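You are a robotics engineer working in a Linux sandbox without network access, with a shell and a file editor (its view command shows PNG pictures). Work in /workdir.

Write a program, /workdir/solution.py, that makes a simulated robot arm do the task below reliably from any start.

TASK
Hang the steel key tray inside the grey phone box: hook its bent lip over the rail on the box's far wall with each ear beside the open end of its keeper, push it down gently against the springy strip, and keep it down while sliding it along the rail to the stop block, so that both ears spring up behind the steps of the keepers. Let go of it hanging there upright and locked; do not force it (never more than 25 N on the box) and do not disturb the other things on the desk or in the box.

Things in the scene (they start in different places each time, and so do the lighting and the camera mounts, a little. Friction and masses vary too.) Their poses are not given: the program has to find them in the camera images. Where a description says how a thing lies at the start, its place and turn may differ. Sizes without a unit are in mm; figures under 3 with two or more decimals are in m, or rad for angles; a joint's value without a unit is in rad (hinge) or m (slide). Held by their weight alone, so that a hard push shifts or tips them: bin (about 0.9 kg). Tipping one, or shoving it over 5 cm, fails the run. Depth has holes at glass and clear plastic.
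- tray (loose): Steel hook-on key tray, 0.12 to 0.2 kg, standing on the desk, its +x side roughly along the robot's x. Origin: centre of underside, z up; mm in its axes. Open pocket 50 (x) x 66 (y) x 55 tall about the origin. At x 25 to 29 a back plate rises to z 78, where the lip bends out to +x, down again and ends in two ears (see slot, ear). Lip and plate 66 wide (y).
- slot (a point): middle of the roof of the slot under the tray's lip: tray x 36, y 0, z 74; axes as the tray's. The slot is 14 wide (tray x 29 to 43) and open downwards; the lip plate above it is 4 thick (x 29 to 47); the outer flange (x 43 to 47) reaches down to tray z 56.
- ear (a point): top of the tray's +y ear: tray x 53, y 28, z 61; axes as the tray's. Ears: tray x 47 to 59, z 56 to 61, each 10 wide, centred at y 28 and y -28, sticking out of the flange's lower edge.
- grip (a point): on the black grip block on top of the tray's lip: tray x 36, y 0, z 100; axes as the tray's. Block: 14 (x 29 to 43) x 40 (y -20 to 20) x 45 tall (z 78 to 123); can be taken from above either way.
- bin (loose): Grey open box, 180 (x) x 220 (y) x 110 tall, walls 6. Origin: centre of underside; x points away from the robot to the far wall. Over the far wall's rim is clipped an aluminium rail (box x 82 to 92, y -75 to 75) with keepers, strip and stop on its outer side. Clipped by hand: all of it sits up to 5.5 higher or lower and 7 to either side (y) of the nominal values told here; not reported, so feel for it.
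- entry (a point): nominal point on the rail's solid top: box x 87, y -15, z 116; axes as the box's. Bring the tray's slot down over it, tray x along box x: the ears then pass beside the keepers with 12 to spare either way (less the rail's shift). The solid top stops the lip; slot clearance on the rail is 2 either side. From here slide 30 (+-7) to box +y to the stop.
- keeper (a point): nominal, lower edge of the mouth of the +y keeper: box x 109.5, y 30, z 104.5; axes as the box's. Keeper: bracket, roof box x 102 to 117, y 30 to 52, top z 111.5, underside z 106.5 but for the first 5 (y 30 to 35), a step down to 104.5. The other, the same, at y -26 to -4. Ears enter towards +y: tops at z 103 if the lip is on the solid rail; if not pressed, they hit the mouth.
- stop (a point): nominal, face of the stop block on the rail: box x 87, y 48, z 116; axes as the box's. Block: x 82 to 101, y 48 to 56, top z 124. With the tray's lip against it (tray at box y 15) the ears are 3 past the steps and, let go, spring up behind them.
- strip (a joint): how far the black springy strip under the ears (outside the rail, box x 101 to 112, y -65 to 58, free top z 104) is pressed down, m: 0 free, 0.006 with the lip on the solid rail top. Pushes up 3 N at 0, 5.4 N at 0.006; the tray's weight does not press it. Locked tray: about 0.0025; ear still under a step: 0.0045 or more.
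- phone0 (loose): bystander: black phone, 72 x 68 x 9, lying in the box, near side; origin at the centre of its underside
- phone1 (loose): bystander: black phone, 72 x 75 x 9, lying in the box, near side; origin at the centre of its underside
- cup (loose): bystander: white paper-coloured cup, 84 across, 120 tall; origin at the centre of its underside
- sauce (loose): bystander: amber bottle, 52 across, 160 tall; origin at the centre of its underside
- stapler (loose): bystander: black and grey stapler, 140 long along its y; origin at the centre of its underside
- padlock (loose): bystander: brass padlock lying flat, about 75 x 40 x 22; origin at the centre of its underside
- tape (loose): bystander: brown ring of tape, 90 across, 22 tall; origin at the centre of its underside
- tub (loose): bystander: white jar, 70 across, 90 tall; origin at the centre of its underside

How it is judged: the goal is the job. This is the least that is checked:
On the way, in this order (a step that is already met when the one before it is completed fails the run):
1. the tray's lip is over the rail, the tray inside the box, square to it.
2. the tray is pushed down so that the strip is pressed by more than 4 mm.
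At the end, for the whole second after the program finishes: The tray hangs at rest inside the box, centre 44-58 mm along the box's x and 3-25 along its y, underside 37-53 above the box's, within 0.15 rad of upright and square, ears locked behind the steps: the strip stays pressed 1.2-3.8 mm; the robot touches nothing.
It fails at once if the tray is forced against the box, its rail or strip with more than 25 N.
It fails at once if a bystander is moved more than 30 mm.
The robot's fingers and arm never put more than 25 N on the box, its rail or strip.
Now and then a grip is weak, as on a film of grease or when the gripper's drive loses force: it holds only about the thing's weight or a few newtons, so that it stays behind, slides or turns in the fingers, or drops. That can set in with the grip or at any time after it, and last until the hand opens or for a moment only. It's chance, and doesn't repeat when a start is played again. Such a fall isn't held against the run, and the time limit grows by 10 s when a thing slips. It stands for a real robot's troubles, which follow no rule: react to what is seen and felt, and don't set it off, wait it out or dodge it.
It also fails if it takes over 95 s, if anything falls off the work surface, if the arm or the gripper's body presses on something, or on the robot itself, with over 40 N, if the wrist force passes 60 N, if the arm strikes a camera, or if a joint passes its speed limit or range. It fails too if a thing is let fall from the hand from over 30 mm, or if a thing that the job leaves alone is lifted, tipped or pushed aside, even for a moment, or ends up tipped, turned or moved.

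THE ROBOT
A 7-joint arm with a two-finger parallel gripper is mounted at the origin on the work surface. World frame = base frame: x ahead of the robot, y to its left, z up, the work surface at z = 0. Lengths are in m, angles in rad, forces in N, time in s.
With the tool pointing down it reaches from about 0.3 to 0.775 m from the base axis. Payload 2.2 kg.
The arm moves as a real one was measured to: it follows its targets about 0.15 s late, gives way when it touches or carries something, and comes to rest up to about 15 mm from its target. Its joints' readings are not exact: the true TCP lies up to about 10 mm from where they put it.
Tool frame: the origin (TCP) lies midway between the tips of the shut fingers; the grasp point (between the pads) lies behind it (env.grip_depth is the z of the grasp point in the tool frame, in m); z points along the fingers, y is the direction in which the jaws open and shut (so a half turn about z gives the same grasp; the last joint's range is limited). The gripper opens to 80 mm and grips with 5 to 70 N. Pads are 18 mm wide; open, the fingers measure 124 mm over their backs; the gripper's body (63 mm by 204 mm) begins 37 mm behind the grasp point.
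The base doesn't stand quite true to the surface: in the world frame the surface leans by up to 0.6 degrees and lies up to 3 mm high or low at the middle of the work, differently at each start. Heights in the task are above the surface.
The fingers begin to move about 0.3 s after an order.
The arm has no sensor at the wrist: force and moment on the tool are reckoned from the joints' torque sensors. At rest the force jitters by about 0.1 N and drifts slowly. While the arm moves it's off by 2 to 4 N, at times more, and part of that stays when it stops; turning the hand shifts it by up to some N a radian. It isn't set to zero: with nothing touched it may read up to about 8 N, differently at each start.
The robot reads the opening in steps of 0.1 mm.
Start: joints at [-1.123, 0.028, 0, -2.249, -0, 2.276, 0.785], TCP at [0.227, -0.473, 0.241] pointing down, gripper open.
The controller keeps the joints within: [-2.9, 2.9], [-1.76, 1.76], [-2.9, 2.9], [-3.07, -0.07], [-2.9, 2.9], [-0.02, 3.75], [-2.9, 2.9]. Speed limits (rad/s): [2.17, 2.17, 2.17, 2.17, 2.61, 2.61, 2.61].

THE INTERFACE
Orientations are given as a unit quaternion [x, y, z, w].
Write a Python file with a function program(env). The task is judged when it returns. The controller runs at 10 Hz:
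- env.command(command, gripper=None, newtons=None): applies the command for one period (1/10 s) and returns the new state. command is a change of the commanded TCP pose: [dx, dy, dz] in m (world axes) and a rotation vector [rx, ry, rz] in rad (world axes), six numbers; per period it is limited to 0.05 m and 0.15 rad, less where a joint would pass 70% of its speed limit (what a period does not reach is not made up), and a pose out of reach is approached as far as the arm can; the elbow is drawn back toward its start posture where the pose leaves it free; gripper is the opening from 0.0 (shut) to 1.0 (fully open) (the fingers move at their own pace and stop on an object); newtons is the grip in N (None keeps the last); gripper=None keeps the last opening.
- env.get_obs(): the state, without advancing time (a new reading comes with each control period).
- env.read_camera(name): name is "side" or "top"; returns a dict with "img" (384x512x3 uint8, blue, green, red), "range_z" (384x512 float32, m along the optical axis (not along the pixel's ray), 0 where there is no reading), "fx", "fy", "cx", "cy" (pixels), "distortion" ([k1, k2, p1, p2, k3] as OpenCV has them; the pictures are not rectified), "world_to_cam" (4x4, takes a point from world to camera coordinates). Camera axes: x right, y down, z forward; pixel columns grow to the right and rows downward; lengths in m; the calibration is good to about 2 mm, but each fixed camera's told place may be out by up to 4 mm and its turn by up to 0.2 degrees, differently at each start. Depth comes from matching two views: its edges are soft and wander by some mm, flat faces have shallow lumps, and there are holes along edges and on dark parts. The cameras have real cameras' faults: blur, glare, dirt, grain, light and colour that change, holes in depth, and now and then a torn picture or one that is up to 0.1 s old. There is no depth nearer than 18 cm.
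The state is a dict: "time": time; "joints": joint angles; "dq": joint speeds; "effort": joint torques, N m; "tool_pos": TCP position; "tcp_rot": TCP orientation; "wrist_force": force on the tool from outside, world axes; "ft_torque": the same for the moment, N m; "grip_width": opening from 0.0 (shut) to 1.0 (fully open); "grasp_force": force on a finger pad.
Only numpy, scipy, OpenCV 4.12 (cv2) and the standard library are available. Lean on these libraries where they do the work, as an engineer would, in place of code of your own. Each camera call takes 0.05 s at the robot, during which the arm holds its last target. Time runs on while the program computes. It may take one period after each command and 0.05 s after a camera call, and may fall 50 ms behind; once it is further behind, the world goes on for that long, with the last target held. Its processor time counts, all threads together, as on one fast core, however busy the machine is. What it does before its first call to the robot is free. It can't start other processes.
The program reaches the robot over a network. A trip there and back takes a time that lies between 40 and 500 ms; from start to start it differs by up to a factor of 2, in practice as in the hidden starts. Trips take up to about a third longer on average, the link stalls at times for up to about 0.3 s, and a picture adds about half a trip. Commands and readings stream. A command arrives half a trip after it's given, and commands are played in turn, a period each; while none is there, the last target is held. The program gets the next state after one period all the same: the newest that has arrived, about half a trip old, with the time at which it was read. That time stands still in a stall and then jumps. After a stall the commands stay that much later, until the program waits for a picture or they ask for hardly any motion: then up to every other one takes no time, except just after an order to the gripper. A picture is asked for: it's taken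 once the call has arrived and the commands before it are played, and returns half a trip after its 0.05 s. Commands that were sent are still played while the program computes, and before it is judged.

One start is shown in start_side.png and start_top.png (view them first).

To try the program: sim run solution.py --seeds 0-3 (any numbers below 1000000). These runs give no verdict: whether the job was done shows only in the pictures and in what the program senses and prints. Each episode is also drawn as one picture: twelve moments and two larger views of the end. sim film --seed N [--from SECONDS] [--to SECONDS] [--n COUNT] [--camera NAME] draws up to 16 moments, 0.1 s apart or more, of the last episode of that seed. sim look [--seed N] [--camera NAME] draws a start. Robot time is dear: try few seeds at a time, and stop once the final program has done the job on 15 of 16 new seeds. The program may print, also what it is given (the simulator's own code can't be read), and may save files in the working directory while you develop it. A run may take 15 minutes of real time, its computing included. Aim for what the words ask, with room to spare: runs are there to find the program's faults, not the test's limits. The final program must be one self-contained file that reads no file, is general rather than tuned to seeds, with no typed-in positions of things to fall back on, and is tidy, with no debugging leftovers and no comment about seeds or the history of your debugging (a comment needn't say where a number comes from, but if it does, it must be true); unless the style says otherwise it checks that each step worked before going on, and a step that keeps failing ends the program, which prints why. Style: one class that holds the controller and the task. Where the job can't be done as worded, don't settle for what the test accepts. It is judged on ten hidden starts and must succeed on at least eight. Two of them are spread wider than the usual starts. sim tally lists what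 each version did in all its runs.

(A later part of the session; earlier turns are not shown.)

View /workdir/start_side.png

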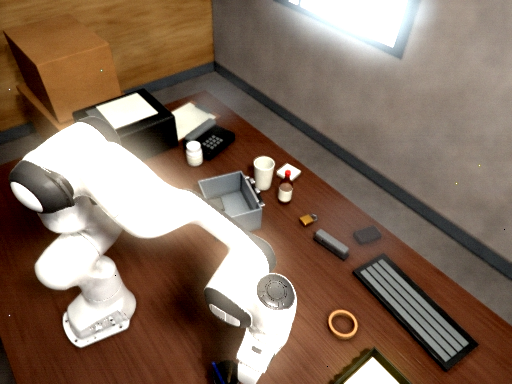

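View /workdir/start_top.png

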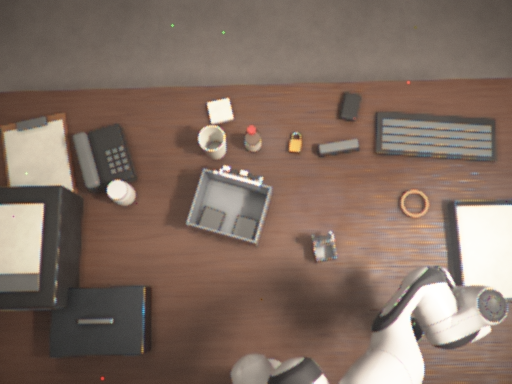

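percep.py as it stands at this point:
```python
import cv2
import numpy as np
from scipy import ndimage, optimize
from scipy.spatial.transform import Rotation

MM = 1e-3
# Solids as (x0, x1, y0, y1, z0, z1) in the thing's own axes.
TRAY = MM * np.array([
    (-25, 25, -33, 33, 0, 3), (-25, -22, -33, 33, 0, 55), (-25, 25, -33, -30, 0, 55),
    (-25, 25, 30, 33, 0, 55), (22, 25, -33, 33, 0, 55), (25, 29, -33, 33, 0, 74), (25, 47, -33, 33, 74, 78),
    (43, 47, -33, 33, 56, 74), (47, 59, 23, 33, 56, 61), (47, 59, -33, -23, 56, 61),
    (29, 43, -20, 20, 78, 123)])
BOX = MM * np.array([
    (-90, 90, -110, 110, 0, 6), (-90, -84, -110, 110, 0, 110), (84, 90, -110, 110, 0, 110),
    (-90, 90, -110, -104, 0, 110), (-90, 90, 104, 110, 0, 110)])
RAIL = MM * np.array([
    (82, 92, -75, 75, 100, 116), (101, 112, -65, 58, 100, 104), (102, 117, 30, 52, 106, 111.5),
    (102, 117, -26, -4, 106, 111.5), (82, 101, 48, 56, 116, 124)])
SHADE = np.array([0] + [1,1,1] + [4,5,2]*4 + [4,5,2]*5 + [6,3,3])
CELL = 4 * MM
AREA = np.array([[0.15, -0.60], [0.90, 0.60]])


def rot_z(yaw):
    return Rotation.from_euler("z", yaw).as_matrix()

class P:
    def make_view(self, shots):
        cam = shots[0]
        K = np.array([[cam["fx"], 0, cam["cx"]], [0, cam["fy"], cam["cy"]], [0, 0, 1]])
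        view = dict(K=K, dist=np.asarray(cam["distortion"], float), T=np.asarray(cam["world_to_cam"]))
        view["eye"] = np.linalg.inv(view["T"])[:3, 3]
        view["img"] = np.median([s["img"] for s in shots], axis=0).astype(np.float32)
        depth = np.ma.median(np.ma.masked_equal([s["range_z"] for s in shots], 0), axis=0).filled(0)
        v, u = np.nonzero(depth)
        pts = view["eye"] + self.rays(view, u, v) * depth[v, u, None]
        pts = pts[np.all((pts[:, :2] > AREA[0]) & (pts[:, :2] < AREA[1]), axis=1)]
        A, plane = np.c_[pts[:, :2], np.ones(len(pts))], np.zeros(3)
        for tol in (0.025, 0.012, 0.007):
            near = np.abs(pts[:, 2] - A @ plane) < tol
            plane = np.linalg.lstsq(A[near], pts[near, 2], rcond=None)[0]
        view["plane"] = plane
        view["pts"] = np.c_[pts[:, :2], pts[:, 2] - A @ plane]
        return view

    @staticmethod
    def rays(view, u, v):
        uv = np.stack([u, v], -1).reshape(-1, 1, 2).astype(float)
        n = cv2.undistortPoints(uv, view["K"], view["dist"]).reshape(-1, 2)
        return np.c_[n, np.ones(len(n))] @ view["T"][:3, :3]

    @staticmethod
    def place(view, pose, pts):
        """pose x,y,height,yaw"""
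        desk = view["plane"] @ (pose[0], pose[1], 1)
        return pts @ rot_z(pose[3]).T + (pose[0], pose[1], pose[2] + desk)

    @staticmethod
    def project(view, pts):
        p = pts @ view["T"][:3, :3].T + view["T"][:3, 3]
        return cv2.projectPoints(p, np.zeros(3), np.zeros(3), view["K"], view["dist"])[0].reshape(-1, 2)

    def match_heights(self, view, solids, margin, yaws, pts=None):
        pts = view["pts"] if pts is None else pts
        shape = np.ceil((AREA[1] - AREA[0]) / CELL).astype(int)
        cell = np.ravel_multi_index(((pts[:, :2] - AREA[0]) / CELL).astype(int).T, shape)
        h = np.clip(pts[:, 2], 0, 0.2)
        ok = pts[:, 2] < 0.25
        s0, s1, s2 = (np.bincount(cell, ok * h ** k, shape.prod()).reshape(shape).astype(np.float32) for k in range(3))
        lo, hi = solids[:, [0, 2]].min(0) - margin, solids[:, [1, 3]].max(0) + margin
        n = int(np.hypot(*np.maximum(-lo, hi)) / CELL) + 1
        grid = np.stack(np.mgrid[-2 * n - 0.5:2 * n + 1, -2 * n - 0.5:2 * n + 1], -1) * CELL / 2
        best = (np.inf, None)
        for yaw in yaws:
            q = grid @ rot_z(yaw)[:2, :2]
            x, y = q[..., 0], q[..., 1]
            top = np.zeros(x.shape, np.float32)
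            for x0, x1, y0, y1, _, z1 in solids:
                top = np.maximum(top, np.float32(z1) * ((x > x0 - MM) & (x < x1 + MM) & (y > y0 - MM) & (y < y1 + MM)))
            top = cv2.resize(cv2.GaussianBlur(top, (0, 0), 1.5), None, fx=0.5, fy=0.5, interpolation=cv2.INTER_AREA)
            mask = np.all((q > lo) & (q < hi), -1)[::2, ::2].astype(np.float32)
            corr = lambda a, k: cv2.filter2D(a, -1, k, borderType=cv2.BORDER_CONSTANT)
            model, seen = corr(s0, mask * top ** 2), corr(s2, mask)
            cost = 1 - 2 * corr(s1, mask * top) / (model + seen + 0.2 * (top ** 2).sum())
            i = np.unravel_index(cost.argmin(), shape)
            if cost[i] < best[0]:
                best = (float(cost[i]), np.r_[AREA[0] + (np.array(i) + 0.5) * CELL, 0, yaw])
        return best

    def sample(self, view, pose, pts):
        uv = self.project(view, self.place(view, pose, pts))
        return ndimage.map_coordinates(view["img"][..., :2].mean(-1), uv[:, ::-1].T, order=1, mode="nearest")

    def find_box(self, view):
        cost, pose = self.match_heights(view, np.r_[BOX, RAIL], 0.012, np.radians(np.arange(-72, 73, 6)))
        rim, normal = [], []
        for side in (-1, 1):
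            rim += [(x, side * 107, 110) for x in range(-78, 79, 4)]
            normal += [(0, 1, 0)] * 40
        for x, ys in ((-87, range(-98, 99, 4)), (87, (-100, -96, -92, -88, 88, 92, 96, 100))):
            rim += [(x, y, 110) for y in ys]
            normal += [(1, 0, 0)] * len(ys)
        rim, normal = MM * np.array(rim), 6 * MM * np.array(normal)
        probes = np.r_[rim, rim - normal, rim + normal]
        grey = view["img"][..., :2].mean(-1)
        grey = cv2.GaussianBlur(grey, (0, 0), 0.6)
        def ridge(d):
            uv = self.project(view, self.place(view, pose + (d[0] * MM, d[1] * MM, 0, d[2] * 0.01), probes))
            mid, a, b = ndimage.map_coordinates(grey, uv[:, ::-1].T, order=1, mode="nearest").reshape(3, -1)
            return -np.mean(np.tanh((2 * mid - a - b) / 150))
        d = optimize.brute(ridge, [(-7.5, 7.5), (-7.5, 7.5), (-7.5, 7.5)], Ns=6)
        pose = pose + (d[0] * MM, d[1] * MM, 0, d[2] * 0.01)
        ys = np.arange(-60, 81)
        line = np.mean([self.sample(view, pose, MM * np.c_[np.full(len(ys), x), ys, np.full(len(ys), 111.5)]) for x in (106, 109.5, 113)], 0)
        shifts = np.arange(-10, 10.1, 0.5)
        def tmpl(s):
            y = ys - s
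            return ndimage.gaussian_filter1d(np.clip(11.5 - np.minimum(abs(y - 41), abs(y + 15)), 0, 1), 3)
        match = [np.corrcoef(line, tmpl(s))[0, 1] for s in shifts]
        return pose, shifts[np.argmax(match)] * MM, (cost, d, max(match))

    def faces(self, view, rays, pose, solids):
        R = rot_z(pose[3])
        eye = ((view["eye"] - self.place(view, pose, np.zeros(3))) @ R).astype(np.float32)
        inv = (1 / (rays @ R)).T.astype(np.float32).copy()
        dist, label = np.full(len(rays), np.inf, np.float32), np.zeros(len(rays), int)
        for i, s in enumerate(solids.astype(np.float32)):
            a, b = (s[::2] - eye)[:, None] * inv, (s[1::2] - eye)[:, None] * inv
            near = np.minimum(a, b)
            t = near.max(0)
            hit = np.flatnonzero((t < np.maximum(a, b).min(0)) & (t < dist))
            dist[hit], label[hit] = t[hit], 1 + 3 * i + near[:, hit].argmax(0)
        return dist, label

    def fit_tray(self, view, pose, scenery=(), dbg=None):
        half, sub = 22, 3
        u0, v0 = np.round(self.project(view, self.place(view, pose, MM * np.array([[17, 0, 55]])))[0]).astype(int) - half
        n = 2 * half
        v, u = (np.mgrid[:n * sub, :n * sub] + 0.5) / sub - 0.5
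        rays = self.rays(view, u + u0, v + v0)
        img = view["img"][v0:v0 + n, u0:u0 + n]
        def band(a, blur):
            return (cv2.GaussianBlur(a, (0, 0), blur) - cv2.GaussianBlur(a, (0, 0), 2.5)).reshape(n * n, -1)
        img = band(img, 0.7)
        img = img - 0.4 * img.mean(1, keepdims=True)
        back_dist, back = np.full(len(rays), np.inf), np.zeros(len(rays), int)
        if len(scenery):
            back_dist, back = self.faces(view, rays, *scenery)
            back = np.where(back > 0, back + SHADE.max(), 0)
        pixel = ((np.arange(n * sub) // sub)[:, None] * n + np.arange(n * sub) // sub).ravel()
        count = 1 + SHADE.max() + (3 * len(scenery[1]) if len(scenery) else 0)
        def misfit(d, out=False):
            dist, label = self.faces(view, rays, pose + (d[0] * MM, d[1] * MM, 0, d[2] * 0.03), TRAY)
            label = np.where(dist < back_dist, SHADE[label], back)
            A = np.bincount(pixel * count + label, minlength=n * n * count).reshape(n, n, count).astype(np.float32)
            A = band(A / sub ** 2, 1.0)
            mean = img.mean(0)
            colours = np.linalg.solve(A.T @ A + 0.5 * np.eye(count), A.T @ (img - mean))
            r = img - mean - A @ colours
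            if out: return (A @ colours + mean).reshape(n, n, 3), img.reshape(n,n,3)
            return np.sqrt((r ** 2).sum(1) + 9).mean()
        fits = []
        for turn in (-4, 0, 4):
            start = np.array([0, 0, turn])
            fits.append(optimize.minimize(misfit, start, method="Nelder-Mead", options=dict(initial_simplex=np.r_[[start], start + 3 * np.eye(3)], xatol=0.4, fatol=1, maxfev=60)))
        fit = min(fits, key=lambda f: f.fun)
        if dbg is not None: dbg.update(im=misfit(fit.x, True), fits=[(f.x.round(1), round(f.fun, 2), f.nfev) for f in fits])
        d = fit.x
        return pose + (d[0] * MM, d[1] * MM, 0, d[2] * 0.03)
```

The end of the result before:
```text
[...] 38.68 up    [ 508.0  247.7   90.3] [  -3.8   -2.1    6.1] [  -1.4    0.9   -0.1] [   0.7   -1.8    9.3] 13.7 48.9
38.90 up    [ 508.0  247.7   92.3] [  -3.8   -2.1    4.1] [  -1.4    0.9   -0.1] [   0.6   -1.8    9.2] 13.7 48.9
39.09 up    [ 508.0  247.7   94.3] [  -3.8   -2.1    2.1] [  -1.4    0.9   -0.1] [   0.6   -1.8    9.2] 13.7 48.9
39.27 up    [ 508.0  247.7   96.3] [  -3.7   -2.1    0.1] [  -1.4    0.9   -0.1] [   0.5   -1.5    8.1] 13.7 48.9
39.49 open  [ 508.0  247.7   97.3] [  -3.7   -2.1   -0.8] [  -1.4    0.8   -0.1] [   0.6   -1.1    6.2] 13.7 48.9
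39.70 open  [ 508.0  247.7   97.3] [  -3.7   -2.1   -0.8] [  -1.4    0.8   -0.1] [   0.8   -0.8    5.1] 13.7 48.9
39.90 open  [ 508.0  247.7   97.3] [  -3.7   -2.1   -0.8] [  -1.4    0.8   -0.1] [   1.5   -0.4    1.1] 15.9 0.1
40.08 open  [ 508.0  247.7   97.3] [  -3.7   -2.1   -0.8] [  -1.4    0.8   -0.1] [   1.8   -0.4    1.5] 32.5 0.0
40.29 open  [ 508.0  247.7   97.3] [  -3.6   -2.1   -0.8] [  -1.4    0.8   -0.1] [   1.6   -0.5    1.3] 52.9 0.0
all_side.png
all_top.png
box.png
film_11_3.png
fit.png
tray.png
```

```bash
cd /workdir; cat > solution.py <<'E'
"""Hang the key tray on the phone box's rail and lock it under the keepers.

The top camera finds the box, its keepers and the tray to a few mm; the rest is felt. The ears
are set on the rail and pushed outwards until the lip drops over it. The tray is then pressed
down, slid to the stop and allowed to spring up: how far it rises tells whether it is locked.

A pose is (x, y, height of the underside above the desk, yaw).
"""
from collections import deque

import cv2
import numpy as np
from scipy import ndimage, optimize
from scipy.spatial.transform import Rotation

MM = 1e-3
DT = 0.1
UP = np.array([0.0, 0.0, 1.0])

# Solids, as (x0, x1, y0, y1, z0, z1) in the thing's own axes.
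TRAY = MM * np.array([
    (-25, 25, -33, 33, 0, 3),                                   # pocket floor
    (-25, -22, -33, 33, 0, 55), (22, 25, -33, 33, 0, 55),       # pocket walls
    (-25, 25, -33, -30, 0, 55), (-25, 25, 30, 33, 0, 55),
    (25, 29, -33, 33, 0, 74), (25, 47, -33, 33, 74, 78),        # back plate, lip
    (43, 47, -33, 33, 56, 74),                                  # flange
    (47, 59, 23, 33, 56, 61), (47, 59, -33, -23, 56, 61),       # ears
    (29, 43, -20, 20, 78, 123)])                                # grip block
BOX = MM * np.array([
    (-90, 90, -110, 110, 0, 6), (-90, -84, -110, 110, 0, 110), (84, 90, -110, 110, 0, 110),
    (-90, 90, -110, -104, 0, 110), (-90, 90, 104, 110, 0, 110)])
RAIL = MM * np.array([
    (82, 92, -75, 75, 100, 116), (101, 112, -65, 58, 100, 104),             # rail, strip
    (102, 117, 30, 52, 106, 111.5), (102, 117, -26, -4, 106, 111.5),        # keepers
    (82, 101, 48, 56, 116, 124)])                                           # stop
# Faces that look alike share a number: background, then the x, y and z faces of each solid.
TRAY_SHADES = np.array([0] + [1, 1, 1] + [4, 5, 2] * 9 + [6, 3, 3])

GRIP = MM * np.array([36, 0, 98])           # TCP in the tray's axes
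ENTRY = MM * np.array([51, -15, 42])        # tray in the box's axes, lip down on the rail
SLIDE = 30 * MM                             # from the entry to the stop
HOOK_DEPTH = 18 * MM                        # from ears on the rail to lip on the rail

AREA = np.array([[0.15, -0.60], [0.90, 0.60]])      # part of the desk that is searched
CELL = 4 * MM
TRAVEL_HEIGHT = 0.25
OPENING = 0.65
GRIP_FORCE = 60.0
TOUCH_FORCE = 3.5
PRESS_FORCE = 10.0
LAG = 3                                     # periods from a command to its effect in the state
ATTEMPTS = 4


class StepFailed(Exception):
    """A step did not have the effect it should have."""


def rot_z(yaw):
    return Rotation.from_euler("z", yaw).as_matrix()


def pointing_down(yaw):
    return Rotation.from_euler("xz", (np.pi, yaw))


class TrayHanger:
    """The arm's controller, its perception and the task."""

    def __init__(self, env):
        self.env = env
        self.obs = env.get_obs()
        self.fresh = True
        self.forces = deque([self.obs["wrist_force"]], maxlen=4)
        self.force_zero = np.zeros(3)
        self.goal = self.pos.copy()
        self.goal_yaw = self.rot.as_euler("xyz")[2]
        self.goal_tilt = Rotation.identity()
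        self.trail = deque([(self.goal.copy(), self.goal_rot)] * LAG, maxlen=LAG)
        self.home = (self.goal.copy(), self.goal_yaw)
        self.holding = False
        self.box = self.rail_shift = None

    # ------------------------------------------------------------------ task

    def run(self):
        self.look()
        self.find_box()
        self.find_rail_shift()
        tray, on_rail = self.find_tray()
        for _ in range(ATTEMPTS):
            felt_lock = False
            try:
                self.grasp(tray)
                if not on_rail:
                    self.carry(tray)
                    self.hook()
                self.lock()
                felt_lock = True
            except StepFailed as reason:
                print(f"{self.obs['time']:.1f} s: {reason}")
            self.let_go()
            self.clear_view()
            self.look()
            self.find_box()
            tray, on_rail = self.find_tray()
            if felt_lock and on_rail and self.seen_at_stop(tray):
                print(f"{self.obs['time']:.1f} s: the tray hangs locked")
                return
        raise StepFailed(f"the tray is not locked after {ATTEMPTS} attempts")

    def grasp(self, tray):
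        """Take the tray by its block, across its thickness unless something is in the way."""
        spot = tray[:3] + rot_z(tray[3]) @ GRIP
        across = self.obstacles(tray, 0) > self.obstacles(tray, np.pi / 2) + 2
        self.hand_turn, self.block_width = (0.0, 40 * MM) if across else (np.pi / 2, 14 * MM)
        self.goal_tilt = Rotation.identity()
        self.step(gripper=1.0 if across else OPENING)
        self.move(np.r_[spot[:2], TRAVEL_HEIGHT], tray[3] + self.hand_turn)
        self.move(spot + 45 * MM * UP)
        self.settle(2 * MM)
        self.zero_force()
        self.move(spot, speed=0.05, force_limit=8.0)
        self.settle(1.2 * MM)
        self.step(gripper=0.0, newtons=GRIP_FORCE)
        for _ in range(20):
            self.step(servo=0)
            if self.obs["grasp_force"] > 0.6 * GRIP_FORCE:
                break
        else:
            raise StepFailed("the grip is weak")
        self.wait(2, servo=0)
        self.holding = True
        self.check_grip()
        # The tray stood level when it was gripped: keep the hand's turn about the jaws' axis.
        jaws = self.goal_rot.apply([0, 1, 0])
        self.goal_tilt = Rotation.from_rotvec([0, (self.rot * self.goal_rot.inv()).as_rotvec() @ jaws, 0])

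    def carry(self, tray):
        """Bring the tray into the box, its ears a little above the rail."""
        above = ENTRY + (-14 * MM, self.rail_shift, HOOK_DEPTH + 16 * MM)
        spot = self.box[:3] + rot_z(self.box[3]) @ (above + GRIP)
        height = self.tallest_between(self.goal, spot) + 25 * MM + GRIP[2]
        self.move(np.r_[self.goal[:2], height])
        self.move(np.r_[spot[:2], height], self.box[3] + self.hand_turn)
        self.wait(2)
        self.move(spot, speed=0.08)
        self.settle(1.5 * MM)

    def hook(self):
        """Find the rail by touch and bring the lip down over it."""
        start = self.goal.copy()
        out, along, _ = rot_z(self.box[3]).T
        for sideways in (0, -9 * MM, 9 * MM):
            if sideways:
                self.move(np.r_[self.goal[:2], start[2]], speed=0.04)
                self.move(start + sideways * along - 4 * MM * out, speed=0.04)
                self.settle(1.5 * MM)
            self.zero_force()
            self.lower(2.5, 60 * MM)
            self.wait(3, press=TOUCH_FORCE)
            rail_top = self.pos[2]
            self.push_over_rail(out)
            self.lower(PRESS_FORCE - 3, 45 * MM)
            self.wait(4, press=PRESS_FORCE)
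            depth = rail_top - self.pos[2]
            if depth > HOOK_DEPTH - 5 * MM:
                return
            print(f"{self.obs['time']:.1f} s: the lip went only {depth / MM:.0f} mm over the rail")
        raise StepFailed("the lip does not go over the rail")

    def push_over_rail(self, out):
        """Slide the ears outwards on the rail until the flange drops behind it."""
        start = self.pos.copy()
        for _ in range(70):
            self.step(0.007 * out, press=TOUCH_FORCE)
            if start[2] - self.pos[2] > 1.5 * MM or -self.force @ out > 4.5:
                break
        self.shift_goal(out * ((self.pos - self.goal) @ out), command=True)

    def lock(self):
        """Slide the pressed tray to the stop and check that the ears spring up behind the steps."""
        along = rot_z(self.box[3])[:, 1]
        self.lower(PRESS_FORCE - 3, 40 * MM)
        self.wait(3, press=PRESS_FORCE)
        travel = self.slide_to_stop(along)
        rise = self.spring_up(along)
        print("travel", travel, "rise", rise)
        if not 2.3 * MM < rise < 5 * MM:
            raise StepFailed(f"not locked: after {travel / MM:.0f} mm the tray rose {rise / MM:.1f} mm")

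    def slide_to_stop(self, along):
        """Slide along the rail until the tray stands against something; returns the way gone."""
        start = self.pos @ along
        way, drag = [], []
        for _ in range(90):
            self.step(0.009 * along, press=PRESS_FORCE, free=along)
            if not self.fresh:
                continue
            way.append(self.pos @ along - start)
            drag.append(-self.force @ along)
            sliding = [f for w, f in zip(way, drag) if 2 * MM < w < way[-1] - 1.5 * MM]
            if len(sliding) > 3 and drag[-1] > np.median(sliding) + 2.5 and way[-1] - way[-4] < 1.2 * MM:
                break
            if drag[-1] > 11 or way[-1] > SLIDE + 14 * MM:
                break
        self.wait(LAG, press=PRESS_FORCE, free=along)
        return self.pos @ along - start

    def spring_up(self, along):
        """Take the load off the tray; returns how far it rose."""
        seated = self.pos[2]
        for _ in range(35):
            ease = 0.004 * np.clip(self.force @ along + 2, -2, 0)
            self.step(0.008 * UP + ease * along, free=(UP, along))
            if self.force[2] < 1.5 or self.pos[2] - seated > 6 * MM:
                break
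        self.wait(LAG + 1, free=(UP, along))
        return self.pos[2] - seated

    def let_go(self):
        self.holding = False
        self.step(gripper=1.0 if self.block_width > 20 * MM else OPENING, servo=0)
        self.wait(7, servo=0)
        self.shift_goal(self.pos - self.goal)
        self.move(np.r_[self.goal[:2], TRAVEL_HEIGHT + 0.02])

    def clear_view(self):
        self.move(self.home[0] + 0.03 * UP, self.goal_yaw - 0.8)
        self.wait(2)

    def check_grip(self):
        if self.holding and abs(self.obs["grip_width"] * 80 * MM - self.block_width) > 5 * MM:
            self.holding = False
            raise StepFailed("the tray is not in the fingers")

    # ------------------------------------------------------------ controller

    @property
    def pos(self):
        return np.asarray(self.obs["tool_pos"])

    @property
    def rot(self):
        return Rotation.from_quat(self.obs["tcp_rot"])

    @property
    def goal_rot(self):
        return pointing_down(self.goal_yaw) * self.goal_tilt

    @property
    def force(self):
        return np.mean(list(self.forces)[-2:], axis=0) - self.force_zero

    def zero_force(self):
        self.force_zero = np.mean(self.forces, axis=0)

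    def step(self, velocity=(0, 0, 0), spin=0.0, servo=0.18, press=None, free=(), **grip):
        """One control period.

        The goal moves at `velocity` and turns at `spin`. Integral action with the gain `servo`
        works off the error left by joint friction, except along the `free` directions. With
        `press`, the height is set by the downward force instead.
        """
        shift = np.asarray(velocity, float) * DT
        past, past_rot = self.trail[0]
        error, twist = past - self.pos, (past_rot * self.rot.inv()).as_rotvec()
        free = list(np.reshape(free, (-1, 3))) + [UP] * (press is not None)
        for axis in free:
            self.shift_goal(-axis * (error @ axis))
            error = error - axis * (error @ axis)
        if not self.fresh:
            servo = 0.0
            if free:
                shift = np.zeros(3)
        self.goal = self.goal + shift
        self.goal_yaw += spin * DT
        self.trail.append((self.goal, self.goal_rot))
        shift = shift + servo * np.clip(error, -6 * MM, 6 * MM)
        if press is not None and self.fresh:
            shift[2] += 0.12 * MM * np.clip(self.force[2] - press, -8, 12)
        turn = spin * DT * UP + servo * np.clip(twist, -0.03, 0.03)
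        last = self.obs["time"]
        self.obs = self.env.command(np.r_[shift, turn], **grip)
        self.fresh = self.obs["time"] > last + 0.01
        if self.fresh:
            self.forces.append(self.obs["wrist_force"])
        self.check_grip()

    def shift_goal(self, offset, command=False):
        """Redefine where the hand is meant to be; with `command`, send it there too."""
        self.goal = self.goal + offset
        self.trail = deque([(p + offset, r) for p, r in self.trail], maxlen=LAG)
        if command:
            self.obs = self.env.command(np.r_[offset, 0, 0, 0])

    def wait(self, periods, **how):
        for _ in range(periods):
            self.step(**how)

    def move(self, target, yaw=None, speed=0.3, force_limit=None):
        """Straight move with a smooth start and end; `speed` is the mean speed."""
        way = target - self.goal
        turn = 0.0 if yaw is None else yaw - self.goal_yaw
        length = np.linalg.norm(way)
        periods = int(max(length / speed, 2.4 * np.sqrt(length), abs(turn) / 0.9, 0.3) / DT) + 1
        for share in np.diff(0.5 - 0.5 * np.cos(np.linspace(0, np.pi, periods + 1))):
            self.step(way * share / DT, turn * share / DT, servo=0)
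            if force_limit and self.force[2] > force_limit:
                raise StepFailed("the hand met something on its way down")

    def settle(self, tolerance):
        """Let the arm catch up, then trim the pose until it is at the goal."""
        self.wait(LAG + 1, servo=0)
        for _ in range(15):
            self.step()
            twist = (self.goal_rot * self.rot.inv()).magnitude()
            if np.linalg.norm(self.goal - self.pos) < tolerance and twist < 0.008:
                break

    def lower(self, force, reach):
        """Go straight down until the hand bears on something with `force`."""
        start = self.pos[2]
        while self.force[2] < force:
            if start - self.pos[2] > reach:
                raise StepFailed("nothing was felt under the tray")
            self.step(-0.011 * UP, free=UP)

    # ------------------------------------------------------------ perception

    def look(self):
        """Merge a few top pictures into one image and a cloud of (x, y, height above the desk)."""
        shots = [self.env.read_camera("top") for _ in range(3)]
        cam = shots[0]
        self.intrinsics = np.array([[cam["fx"], 0, cam["cx"]], [0, cam["fy"], cam["cy"]], [0, 0, 1]])
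        self.distortion = np.asarray(cam["distortion"], float)
        self.world_to_cam = np.asarray(cam["world_to_cam"])
        self.eye = np.linalg.inv(self.world_to_cam)[:3, 3]
        self.image = np.median([s["img"] for s in shots], axis=0).astype(np.float32)
        self.grey = cv2.GaussianBlur(self.image[..., :2].mean(-1), (0, 0), 0.6)
        depth = np.ma.median(np.ma.masked_equal([s["range_z"] for s in shots], 0), axis=0).filled(0)
        v, u = np.nonzero(depth)
        pts = self.eye + self.rays(u, v) * depth[v, u, None]
        pts = pts[np.all((pts[:, :2] > AREA[0]) & (pts[:, :2] < AREA[1]), axis=1)]
        ground, self.desk = np.c_[pts[:, :2], np.ones(len(pts))], np.zeros(3)
        for band in (25 * MM, 12 * MM, 7 * MM):
            near = np.abs(pts[:, 2] - ground @ self.desk) < band
            self.desk = np.linalg.lstsq(ground[near], pts[near, 2], rcond=None)[0]
        pts[:, 2] -= ground @ self.desk
        self.cloud = pts[pts[:, 2] < 0.22]

    def rays(self, u, v):
        pixels = np.stack([u, v], -1).reshape(-1, 1, 2).astype(float)
        flat = cv2.undistortPoints(pixels, self.intrinsics, self.distortion).reshape(-1, 2)
        return np.c_[flat, np.ones(len(flat))] @ self.world_to_cam[:3, :3]

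    def to_world(self, pose, pts):
        return pts @ rot_z(pose[3]).T + pose[:3] + UP * (self.desk @ (pose[0], pose[1], 1))

    @staticmethod
    def to_local(pose, pts):
        return (pts - pose[:3]) @ rot_z(pose[3])

    def project(self, pose, pts):
        cam = self.to_world(pose, pts) @ self.world_to_cam[:3, :3].T + self.world_to_cam[:3, 3]
        return cv2.projectPoints(cam, np.zeros(3), np.zeros(3), self.intrinsics, self.distortion)[0][:, 0]

    def brightness(self, pose, pts):
        return ndimage.map_coordinates(self.grey, self.project(pose, pts)[:, ::-1].T, order=1, mode="nearest")

    def match_heights(self, cloud, solids, margin, yaws):
        """Pose at which the solids' height map best fits the cloud, and the misfit (0 to 1)."""
        shape = np.ceil((AREA[1] - AREA[0]) / CELL).astype(int)
        cells = np.ravel_multi_index(((cloud[:, :2] - AREA[0]) / CELL).astype(int).T, shape)
        count, total, square = (
            np.bincount(cells, cloud[:, 2].clip(0) ** k, shape.prod()).reshape(shape).astype(np.float32)
            for k in range(3))
        low, high = solids[:, [0, 2]].min(0) - margin, solids[:, [1, 3]].max(0) + margin
        n = 2 * int(np.hypot(*np.maximum(-low, high)) / CELL + 1)
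        grid = np.stack(np.mgrid[-n - 0.5:n + 1, -n - 0.5:n + 1], -1) * CELL / 2

        def correlate(image, kernel):
            return cv2.filter2D(image, -1, kernel, borderType=cv2.BORDER_CONSTANT)

        fits = []
        for yaw in yaws:
            local = grid @ rot_z(yaw)[:2, :2]
            x, y = local[..., 0], local[..., 1]
            top = np.zeros(x.shape, np.float32)
            for x0, x1, y0, y1, _, z1 in solids + MM * np.array([-1, 1, -1, 1, 0, 0]):
                top = np.maximum(top, np.float32(z1) * ((x > x0) & (x < x1) & (y > y0) & (y < y1)))
            top = cv2.resize(cv2.GaussianBlur(top, (0, 0), 1.5), None, fx=0.5, fy=0.5,
                             interpolation=cv2.INTER_AREA)
            mask = np.all((local > low) & (local < high), -1)[::2, ::2].astype(np.float32)
            energy = correlate(count, mask * top ** 2) + correlate(square, mask) + 0.2 * (top ** 2).sum()
            misfit = 1 - 2 * correlate(total, mask * top) / energy
            cell = np.unravel_index(misfit.argmin(), shape)
            fits.append((np.r_[AREA[0] + (np.array(cell) + 0.5) * CELL, 0, yaw], misfit[cell]))
        return min(fits, key=lambda fit: fit[1])

    def find_box(self):
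        """Find the box in the depth, then lay its outline on the bright rim in the image."""
        if self.box is None:
            pose, misfit = self.match_heights(self.cloud, np.r_[BOX, RAIL], 12 * MM,
                                              np.radians(np.arange(-72, 73, 6)))
            if misfit > 0.4:
                raise StepFailed("the box is not in sight")
        else:
            pose, _ = self.match_heights(self.cloud, np.r_[BOX, RAIL], 12 * MM,
                                         self.box[3] + np.array([-0.1, 0, 0.1]))
        sides = [(x, y, 110) for y in (-107, 107) for x in range(-78, 79, 4)]
        ends = [(-87, y, 110) for y in range(-98, 99, 4)]
        ends += [(87, sign * y, 110) for sign in (-1, 1) for y in range(88, 101, 4)]
        rim = MM * np.array(sides + ends)
        across = 6 * MM * np.array([(0, 1, 0)] * len(sides) + [(1, 0, 0)] * len(ends))
        probes = np.r_[rim, rim - across, rim + across]

        def nudged(d):
            return pose + (d[0] * MM, d[1] * MM, 0, d[2] * 0.01)

        def dullness(d):
            on, left, right = self.brightness(nudged(d), probes).reshape(3, -1)
            return -np.tanh((2 * on - left - right) / 150).mean()

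        self.box = nudged(optimize.brute(dullness, [(-7.5, 7.5)] * 3, Ns=6))

    def find_rail_shift(self):
        """Read the rail's shift along the wall from the two bright keepers."""
        y = np.arange(-60, 81)
        line = sum(self.brightness(self.box, MM * np.array([(x, v, 111.5) for v in y])) for x in (106, 110, 113))
        shifts = np.arange(-8, 8.1, 0.5)
        roofs = [np.clip(11.5 - np.minimum(abs(y - s - 41), abs(y - s + 15)), 0, 1) for s in shifts]
        match = [np.corrcoef(line, ndimage.gaussian_filter1d(roof, 3))[0, 1] for roof in roofs]
        self.rail_shift = shifts[np.argmax(match)] * MM if max(match) > 0.6 else 0.0

    def find_tray(self):
        """The tray's pose, and whether it hangs on the rail."""
        x, y, z = self.to_local(self.box, self.cloud).T
        block = (abs(x - 87 * MM) < 20 * MM) & (abs(y) < 90 * MM) & (z > 145 * MM)
        if block.sum() > 15:
            centre = np.array([ENTRY[0], np.median(y[block]), 0])
            pose = self.box + np.r_[rot_z(self.box[3]) @ centre + 45 * MM * UP, 0]
            return self.fit_tray(pose), True
        walls = (abs(x) < 125 * MM) & (abs(y) < 120 * MM) & ((abs(x) > 76 * MM) | (abs(y) > 96 * MM))
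        walls &= x > -100 * MM
        pose, misfit = self.match_heights(self.cloud[~walls], TRAY, 20 * MM, np.radians(np.arange(-100, 101, 10)))
        if misfit > 0.22:
            raise StepFailed("no upright tray is in sight")
        return self.fit_tray(pose), False

    def cast(self, rays, pose, solids):
        """For each ray, the distance to the solids and the number of the face hit (0 for none)."""
        turn = rot_z(pose[3])
        eye = ((self.eye - self.to_world(pose, np.zeros(3))) @ turn).astype(np.float32)
        slope = np.ascontiguousarray(1 / (rays @ turn).T, np.float32)
        distance, face = np.full(len(rays), np.inf, np.float32), np.zeros(len(rays), int)
        for i, solid in enumerate(solids.astype(np.float32)):
            a, b = (solid[::2] - eye)[:, None] * slope, (solid[1::2] - eye)[:, None] * slope
            near = np.minimum(a, b)
            enter = near.max(0)
            hit = np.flatnonzero((enter < np.maximum(a, b).min(0)) & (enter < distance))
            distance[hit], face[hit] = enter[hit], 1 + 3 * i + near[:, hit].argmax(0)
        return distance, face

    def fit_tray(self, pose):
        """Refine the pose by comparing the image's edges with a drawing whose colours are fitted."""
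        n, sub = 44, 3
        corner = self.project(pose, MM * np.array([[17, 0, 55]]))[0].round() - n // 2
        v, u = (np.mgrid[:n * sub, :n * sub] + 0.5) / sub - 0.5
        rays = self.rays(u + corner[0], v + corner[1])
        pixel = (v.round() * n + u.round()).astype(int).ravel()

        def edges(image, blur):
            return (cv2.GaussianBlur(image, (0, 0), blur) - cv2.GaussianBlur(image, (0, 0), 2.5)).reshape(n * n, -1)

        seen = edges(cv2.getRectSubPix(self.image[..., 1], (n, n), tuple(corner + (n - 1) / 2)), 0.7)
        scenery = np.r_[BOX, RAIL + self.rail_shift * np.array([0, 0, 1, 1, 0, 0])]
        behind, backdrop = self.cast(rays, self.box, scenery)
        backdrop = np.unique(np.r_[0, backdrop], return_inverse=True)[1][1:]
        backdrop[backdrop > 0] += TRAY_SHADES.max()
        shades = max(backdrop.max(), TRAY_SHADES.max()) + 1

        def nudged(d):
            return pose + (d[0] * MM, d[1] * MM, 0, d[2] * 0.03)

        def misfit(d):
            distance, face = self.cast(rays, nudged(d), TRAY)
            shade = np.where(distance < behind, TRAY_SHADES[face], backdrop)
            cover = np.bincount(pixel * shades + shade, minlength=n * n * shades) / sub ** 2
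            drawn = edges(cover.reshape(n, n, shades).astype(np.float32), 1.0)
            colours = np.linalg.solve(drawn.T @ drawn + 0.5 * np.eye(shades), drawn.T @ seen)
            return np.sqrt((seen - drawn @ colours) ** 2 + 9).mean()

        fits = [optimize.minimize(misfit, start, method="Nelder-Mead", options=dict(
                    initial_simplex=np.r_[[start], start + 3 * np.eye(3)], xatol=0.4, maxfev=60))
                for start in np.array([(0, 0, -4), (0, 0, 0), (0, 0, 4)])]
        return nudged(min(fits, key=lambda fit: fit.fun).x)

    def seen_at_stop(self, tray):
        x, y, _ = self.to_local(self.box, tray[:3]) - ENTRY - (0, SLIDE + self.rail_shift, 0)
        print("seen", x, y, tray[3] - self.box[3])
        return abs(x) < 8 * MM and abs(y) < 7 * MM and abs(tray[3] - self.box[3]) < 0.15

    def obstacles(self, tray, jaws):
        """How many points the hand would meet with its jaws turned by `jaws` from the tray's x."""
        pts = self.to_local(tray, self.cloud) - GRIP
        pts = pts[(abs(pts[:, 0]) > 24 * MM) | (abs(pts[:, 1]) > 40 * MM)]
        x, y, z = (pts @ rot_z(jaws)).T
        body = (abs(x) < 115 * MM) & (abs(y) < 45 * MM) & (z > 36 * MM)
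        fingers = (abs(x) < (70 if jaws else 56) * MM) & (abs(y) < 18 * MM) & (z > -8 * MM)
        return np.count_nonzero(body | fingers)

    def tallest_between(self, a, b):
        """Height of the tallest thing near the line from a to b, at least that of the rail."""
        pts, way = self.cloud[:, :2] - a[:2], (b - a)[:2]
        share = np.clip(pts @ way / (way @ way), 0, 1)
        near = np.linalg.norm(pts - share[:, None] * way, axis=1) < 85 * MM
        return max(np.sort(self.cloud[near, 2])[-4], 125 * MM)


def program(env):
    try:
        TrayHanger(env).run()
    except StepFailed as reason:
        print(f"Stopped: {reason}")
E
cat > devtail.py <<'E'

import pickle, sys, os
class _Rec:
    def __init__(s, env): s.e=env; s.log=[]; s.shots=[]; s.c=np.zeros(6); s.h=None
    def get_obs(s): return s.e.get_obs()
    def read_camera(s,n):
        c=s.e.read_camera(n); s.shots.append(c); return c
    def command(s,c,**k):
        o=s.e.command(c,**k); s.c=s.c+c
        f=sys._getframe(1); n=[]
        while f and f.f_code.co_name!='run': n.append(f.f_code.co_name); f=f.f_back
        h=s.h
        s.log.append(dict(o,cmd=s.c.copy(),tag='/'.join(n[::-1][:-1]),goal=h.goal.copy(),gq=h.goal_rot.as_quat(),f0=h.force_zero.copy(),box=None if h.box is None else h.box.copy(),sh=h.rail_shift))
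        return o
def program(env):
    r=_Rec(env); h=TrayHanger(r); r.h=h; p0=h.pos.copy()
    try: h.run()
    except StepFailed as e: print('Stopped:',e)
    finally:
        B=[l['box'] for l in r.log if l['box'] is not None]
        name='data/r_%04d.pkl'%(int(abs(B[0][0]*1e6+B[0][1]*1e7))%10000) if B else 'data/r_none.pkl'
        if B: print(name,'box',B[0].round(3),'shift',h.rail_shift,'moved',((h.box-B[0])*[1e3,1e3,1,57.3]).round(1))
        pickle.dump(dict(log=r.log,shots=r.shots,p0=p0),open(name,'wb'))
E
cat > dev.sh <<'E'
cat solution.py devtail.py > dev.py; sim run dev.py --seeds $1
E
cat > show.py <<'E'
import pickle,sys,numpy as np
from scipy.spatial.transform import Rotation as R
np.set_printoptions(linewidth=220,formatter={'float':lambda x:'%5.1f'%x})
D=pickle.load(open(sys.argv[1],'rb'));L=D['log'];a,b,k=map(float,sys.argv[2:5])
for l in L[::int(k)]:
    if not a<=l['time']<=b: continue
    B=l['box'];M=R.from_euler('z',B[3]).as_matrix();p=l['tool_pos']
    print('%5.2f %-24s'%(l['time'],l['tag'][-24:]),((p-B[:3])@M-[.036,l['sh'],.098])*1e3,'c',(D['p0']+l['cmd'][:3]-p)@M*1e3,'r',np.degrees((R.from_quat(l['tcp_rot'])*R.from_quat(l['gq']).inv()).as_rotvec())@M,'F',(l['wrist_force']-l['f0'])@M,'%5.2f %.1f %.0f'%((l['ft_torque']@M)[0],l['grip_width']*80,l['grasp_force']))
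E
sh dev.sh 3-3
```

```text
seed 3: ran (38.67 s, 1.43 s of it while the program computed)
  peaks (forces smoothed over 0.04 s; joint_speed as a share of its limit): {'wrist_N': 14.21, 'joint_speed': 0.37}
  printed:
    travel 0.028853443518087885 rise 0.004177537971668449
    seen -0.0010354422752992948 -0.002762689172333452 -0.007581025238867951
    36.0 s: the tray hangs locked
    data/r_4395.pkl box [ 0.361 -0.278  0.     0.045] shift 0.0035 moved [-2.8  4.   0.   0.9]
seed 3 drawn, picture: /workdir/pics/film_12_3.png
1 run
```

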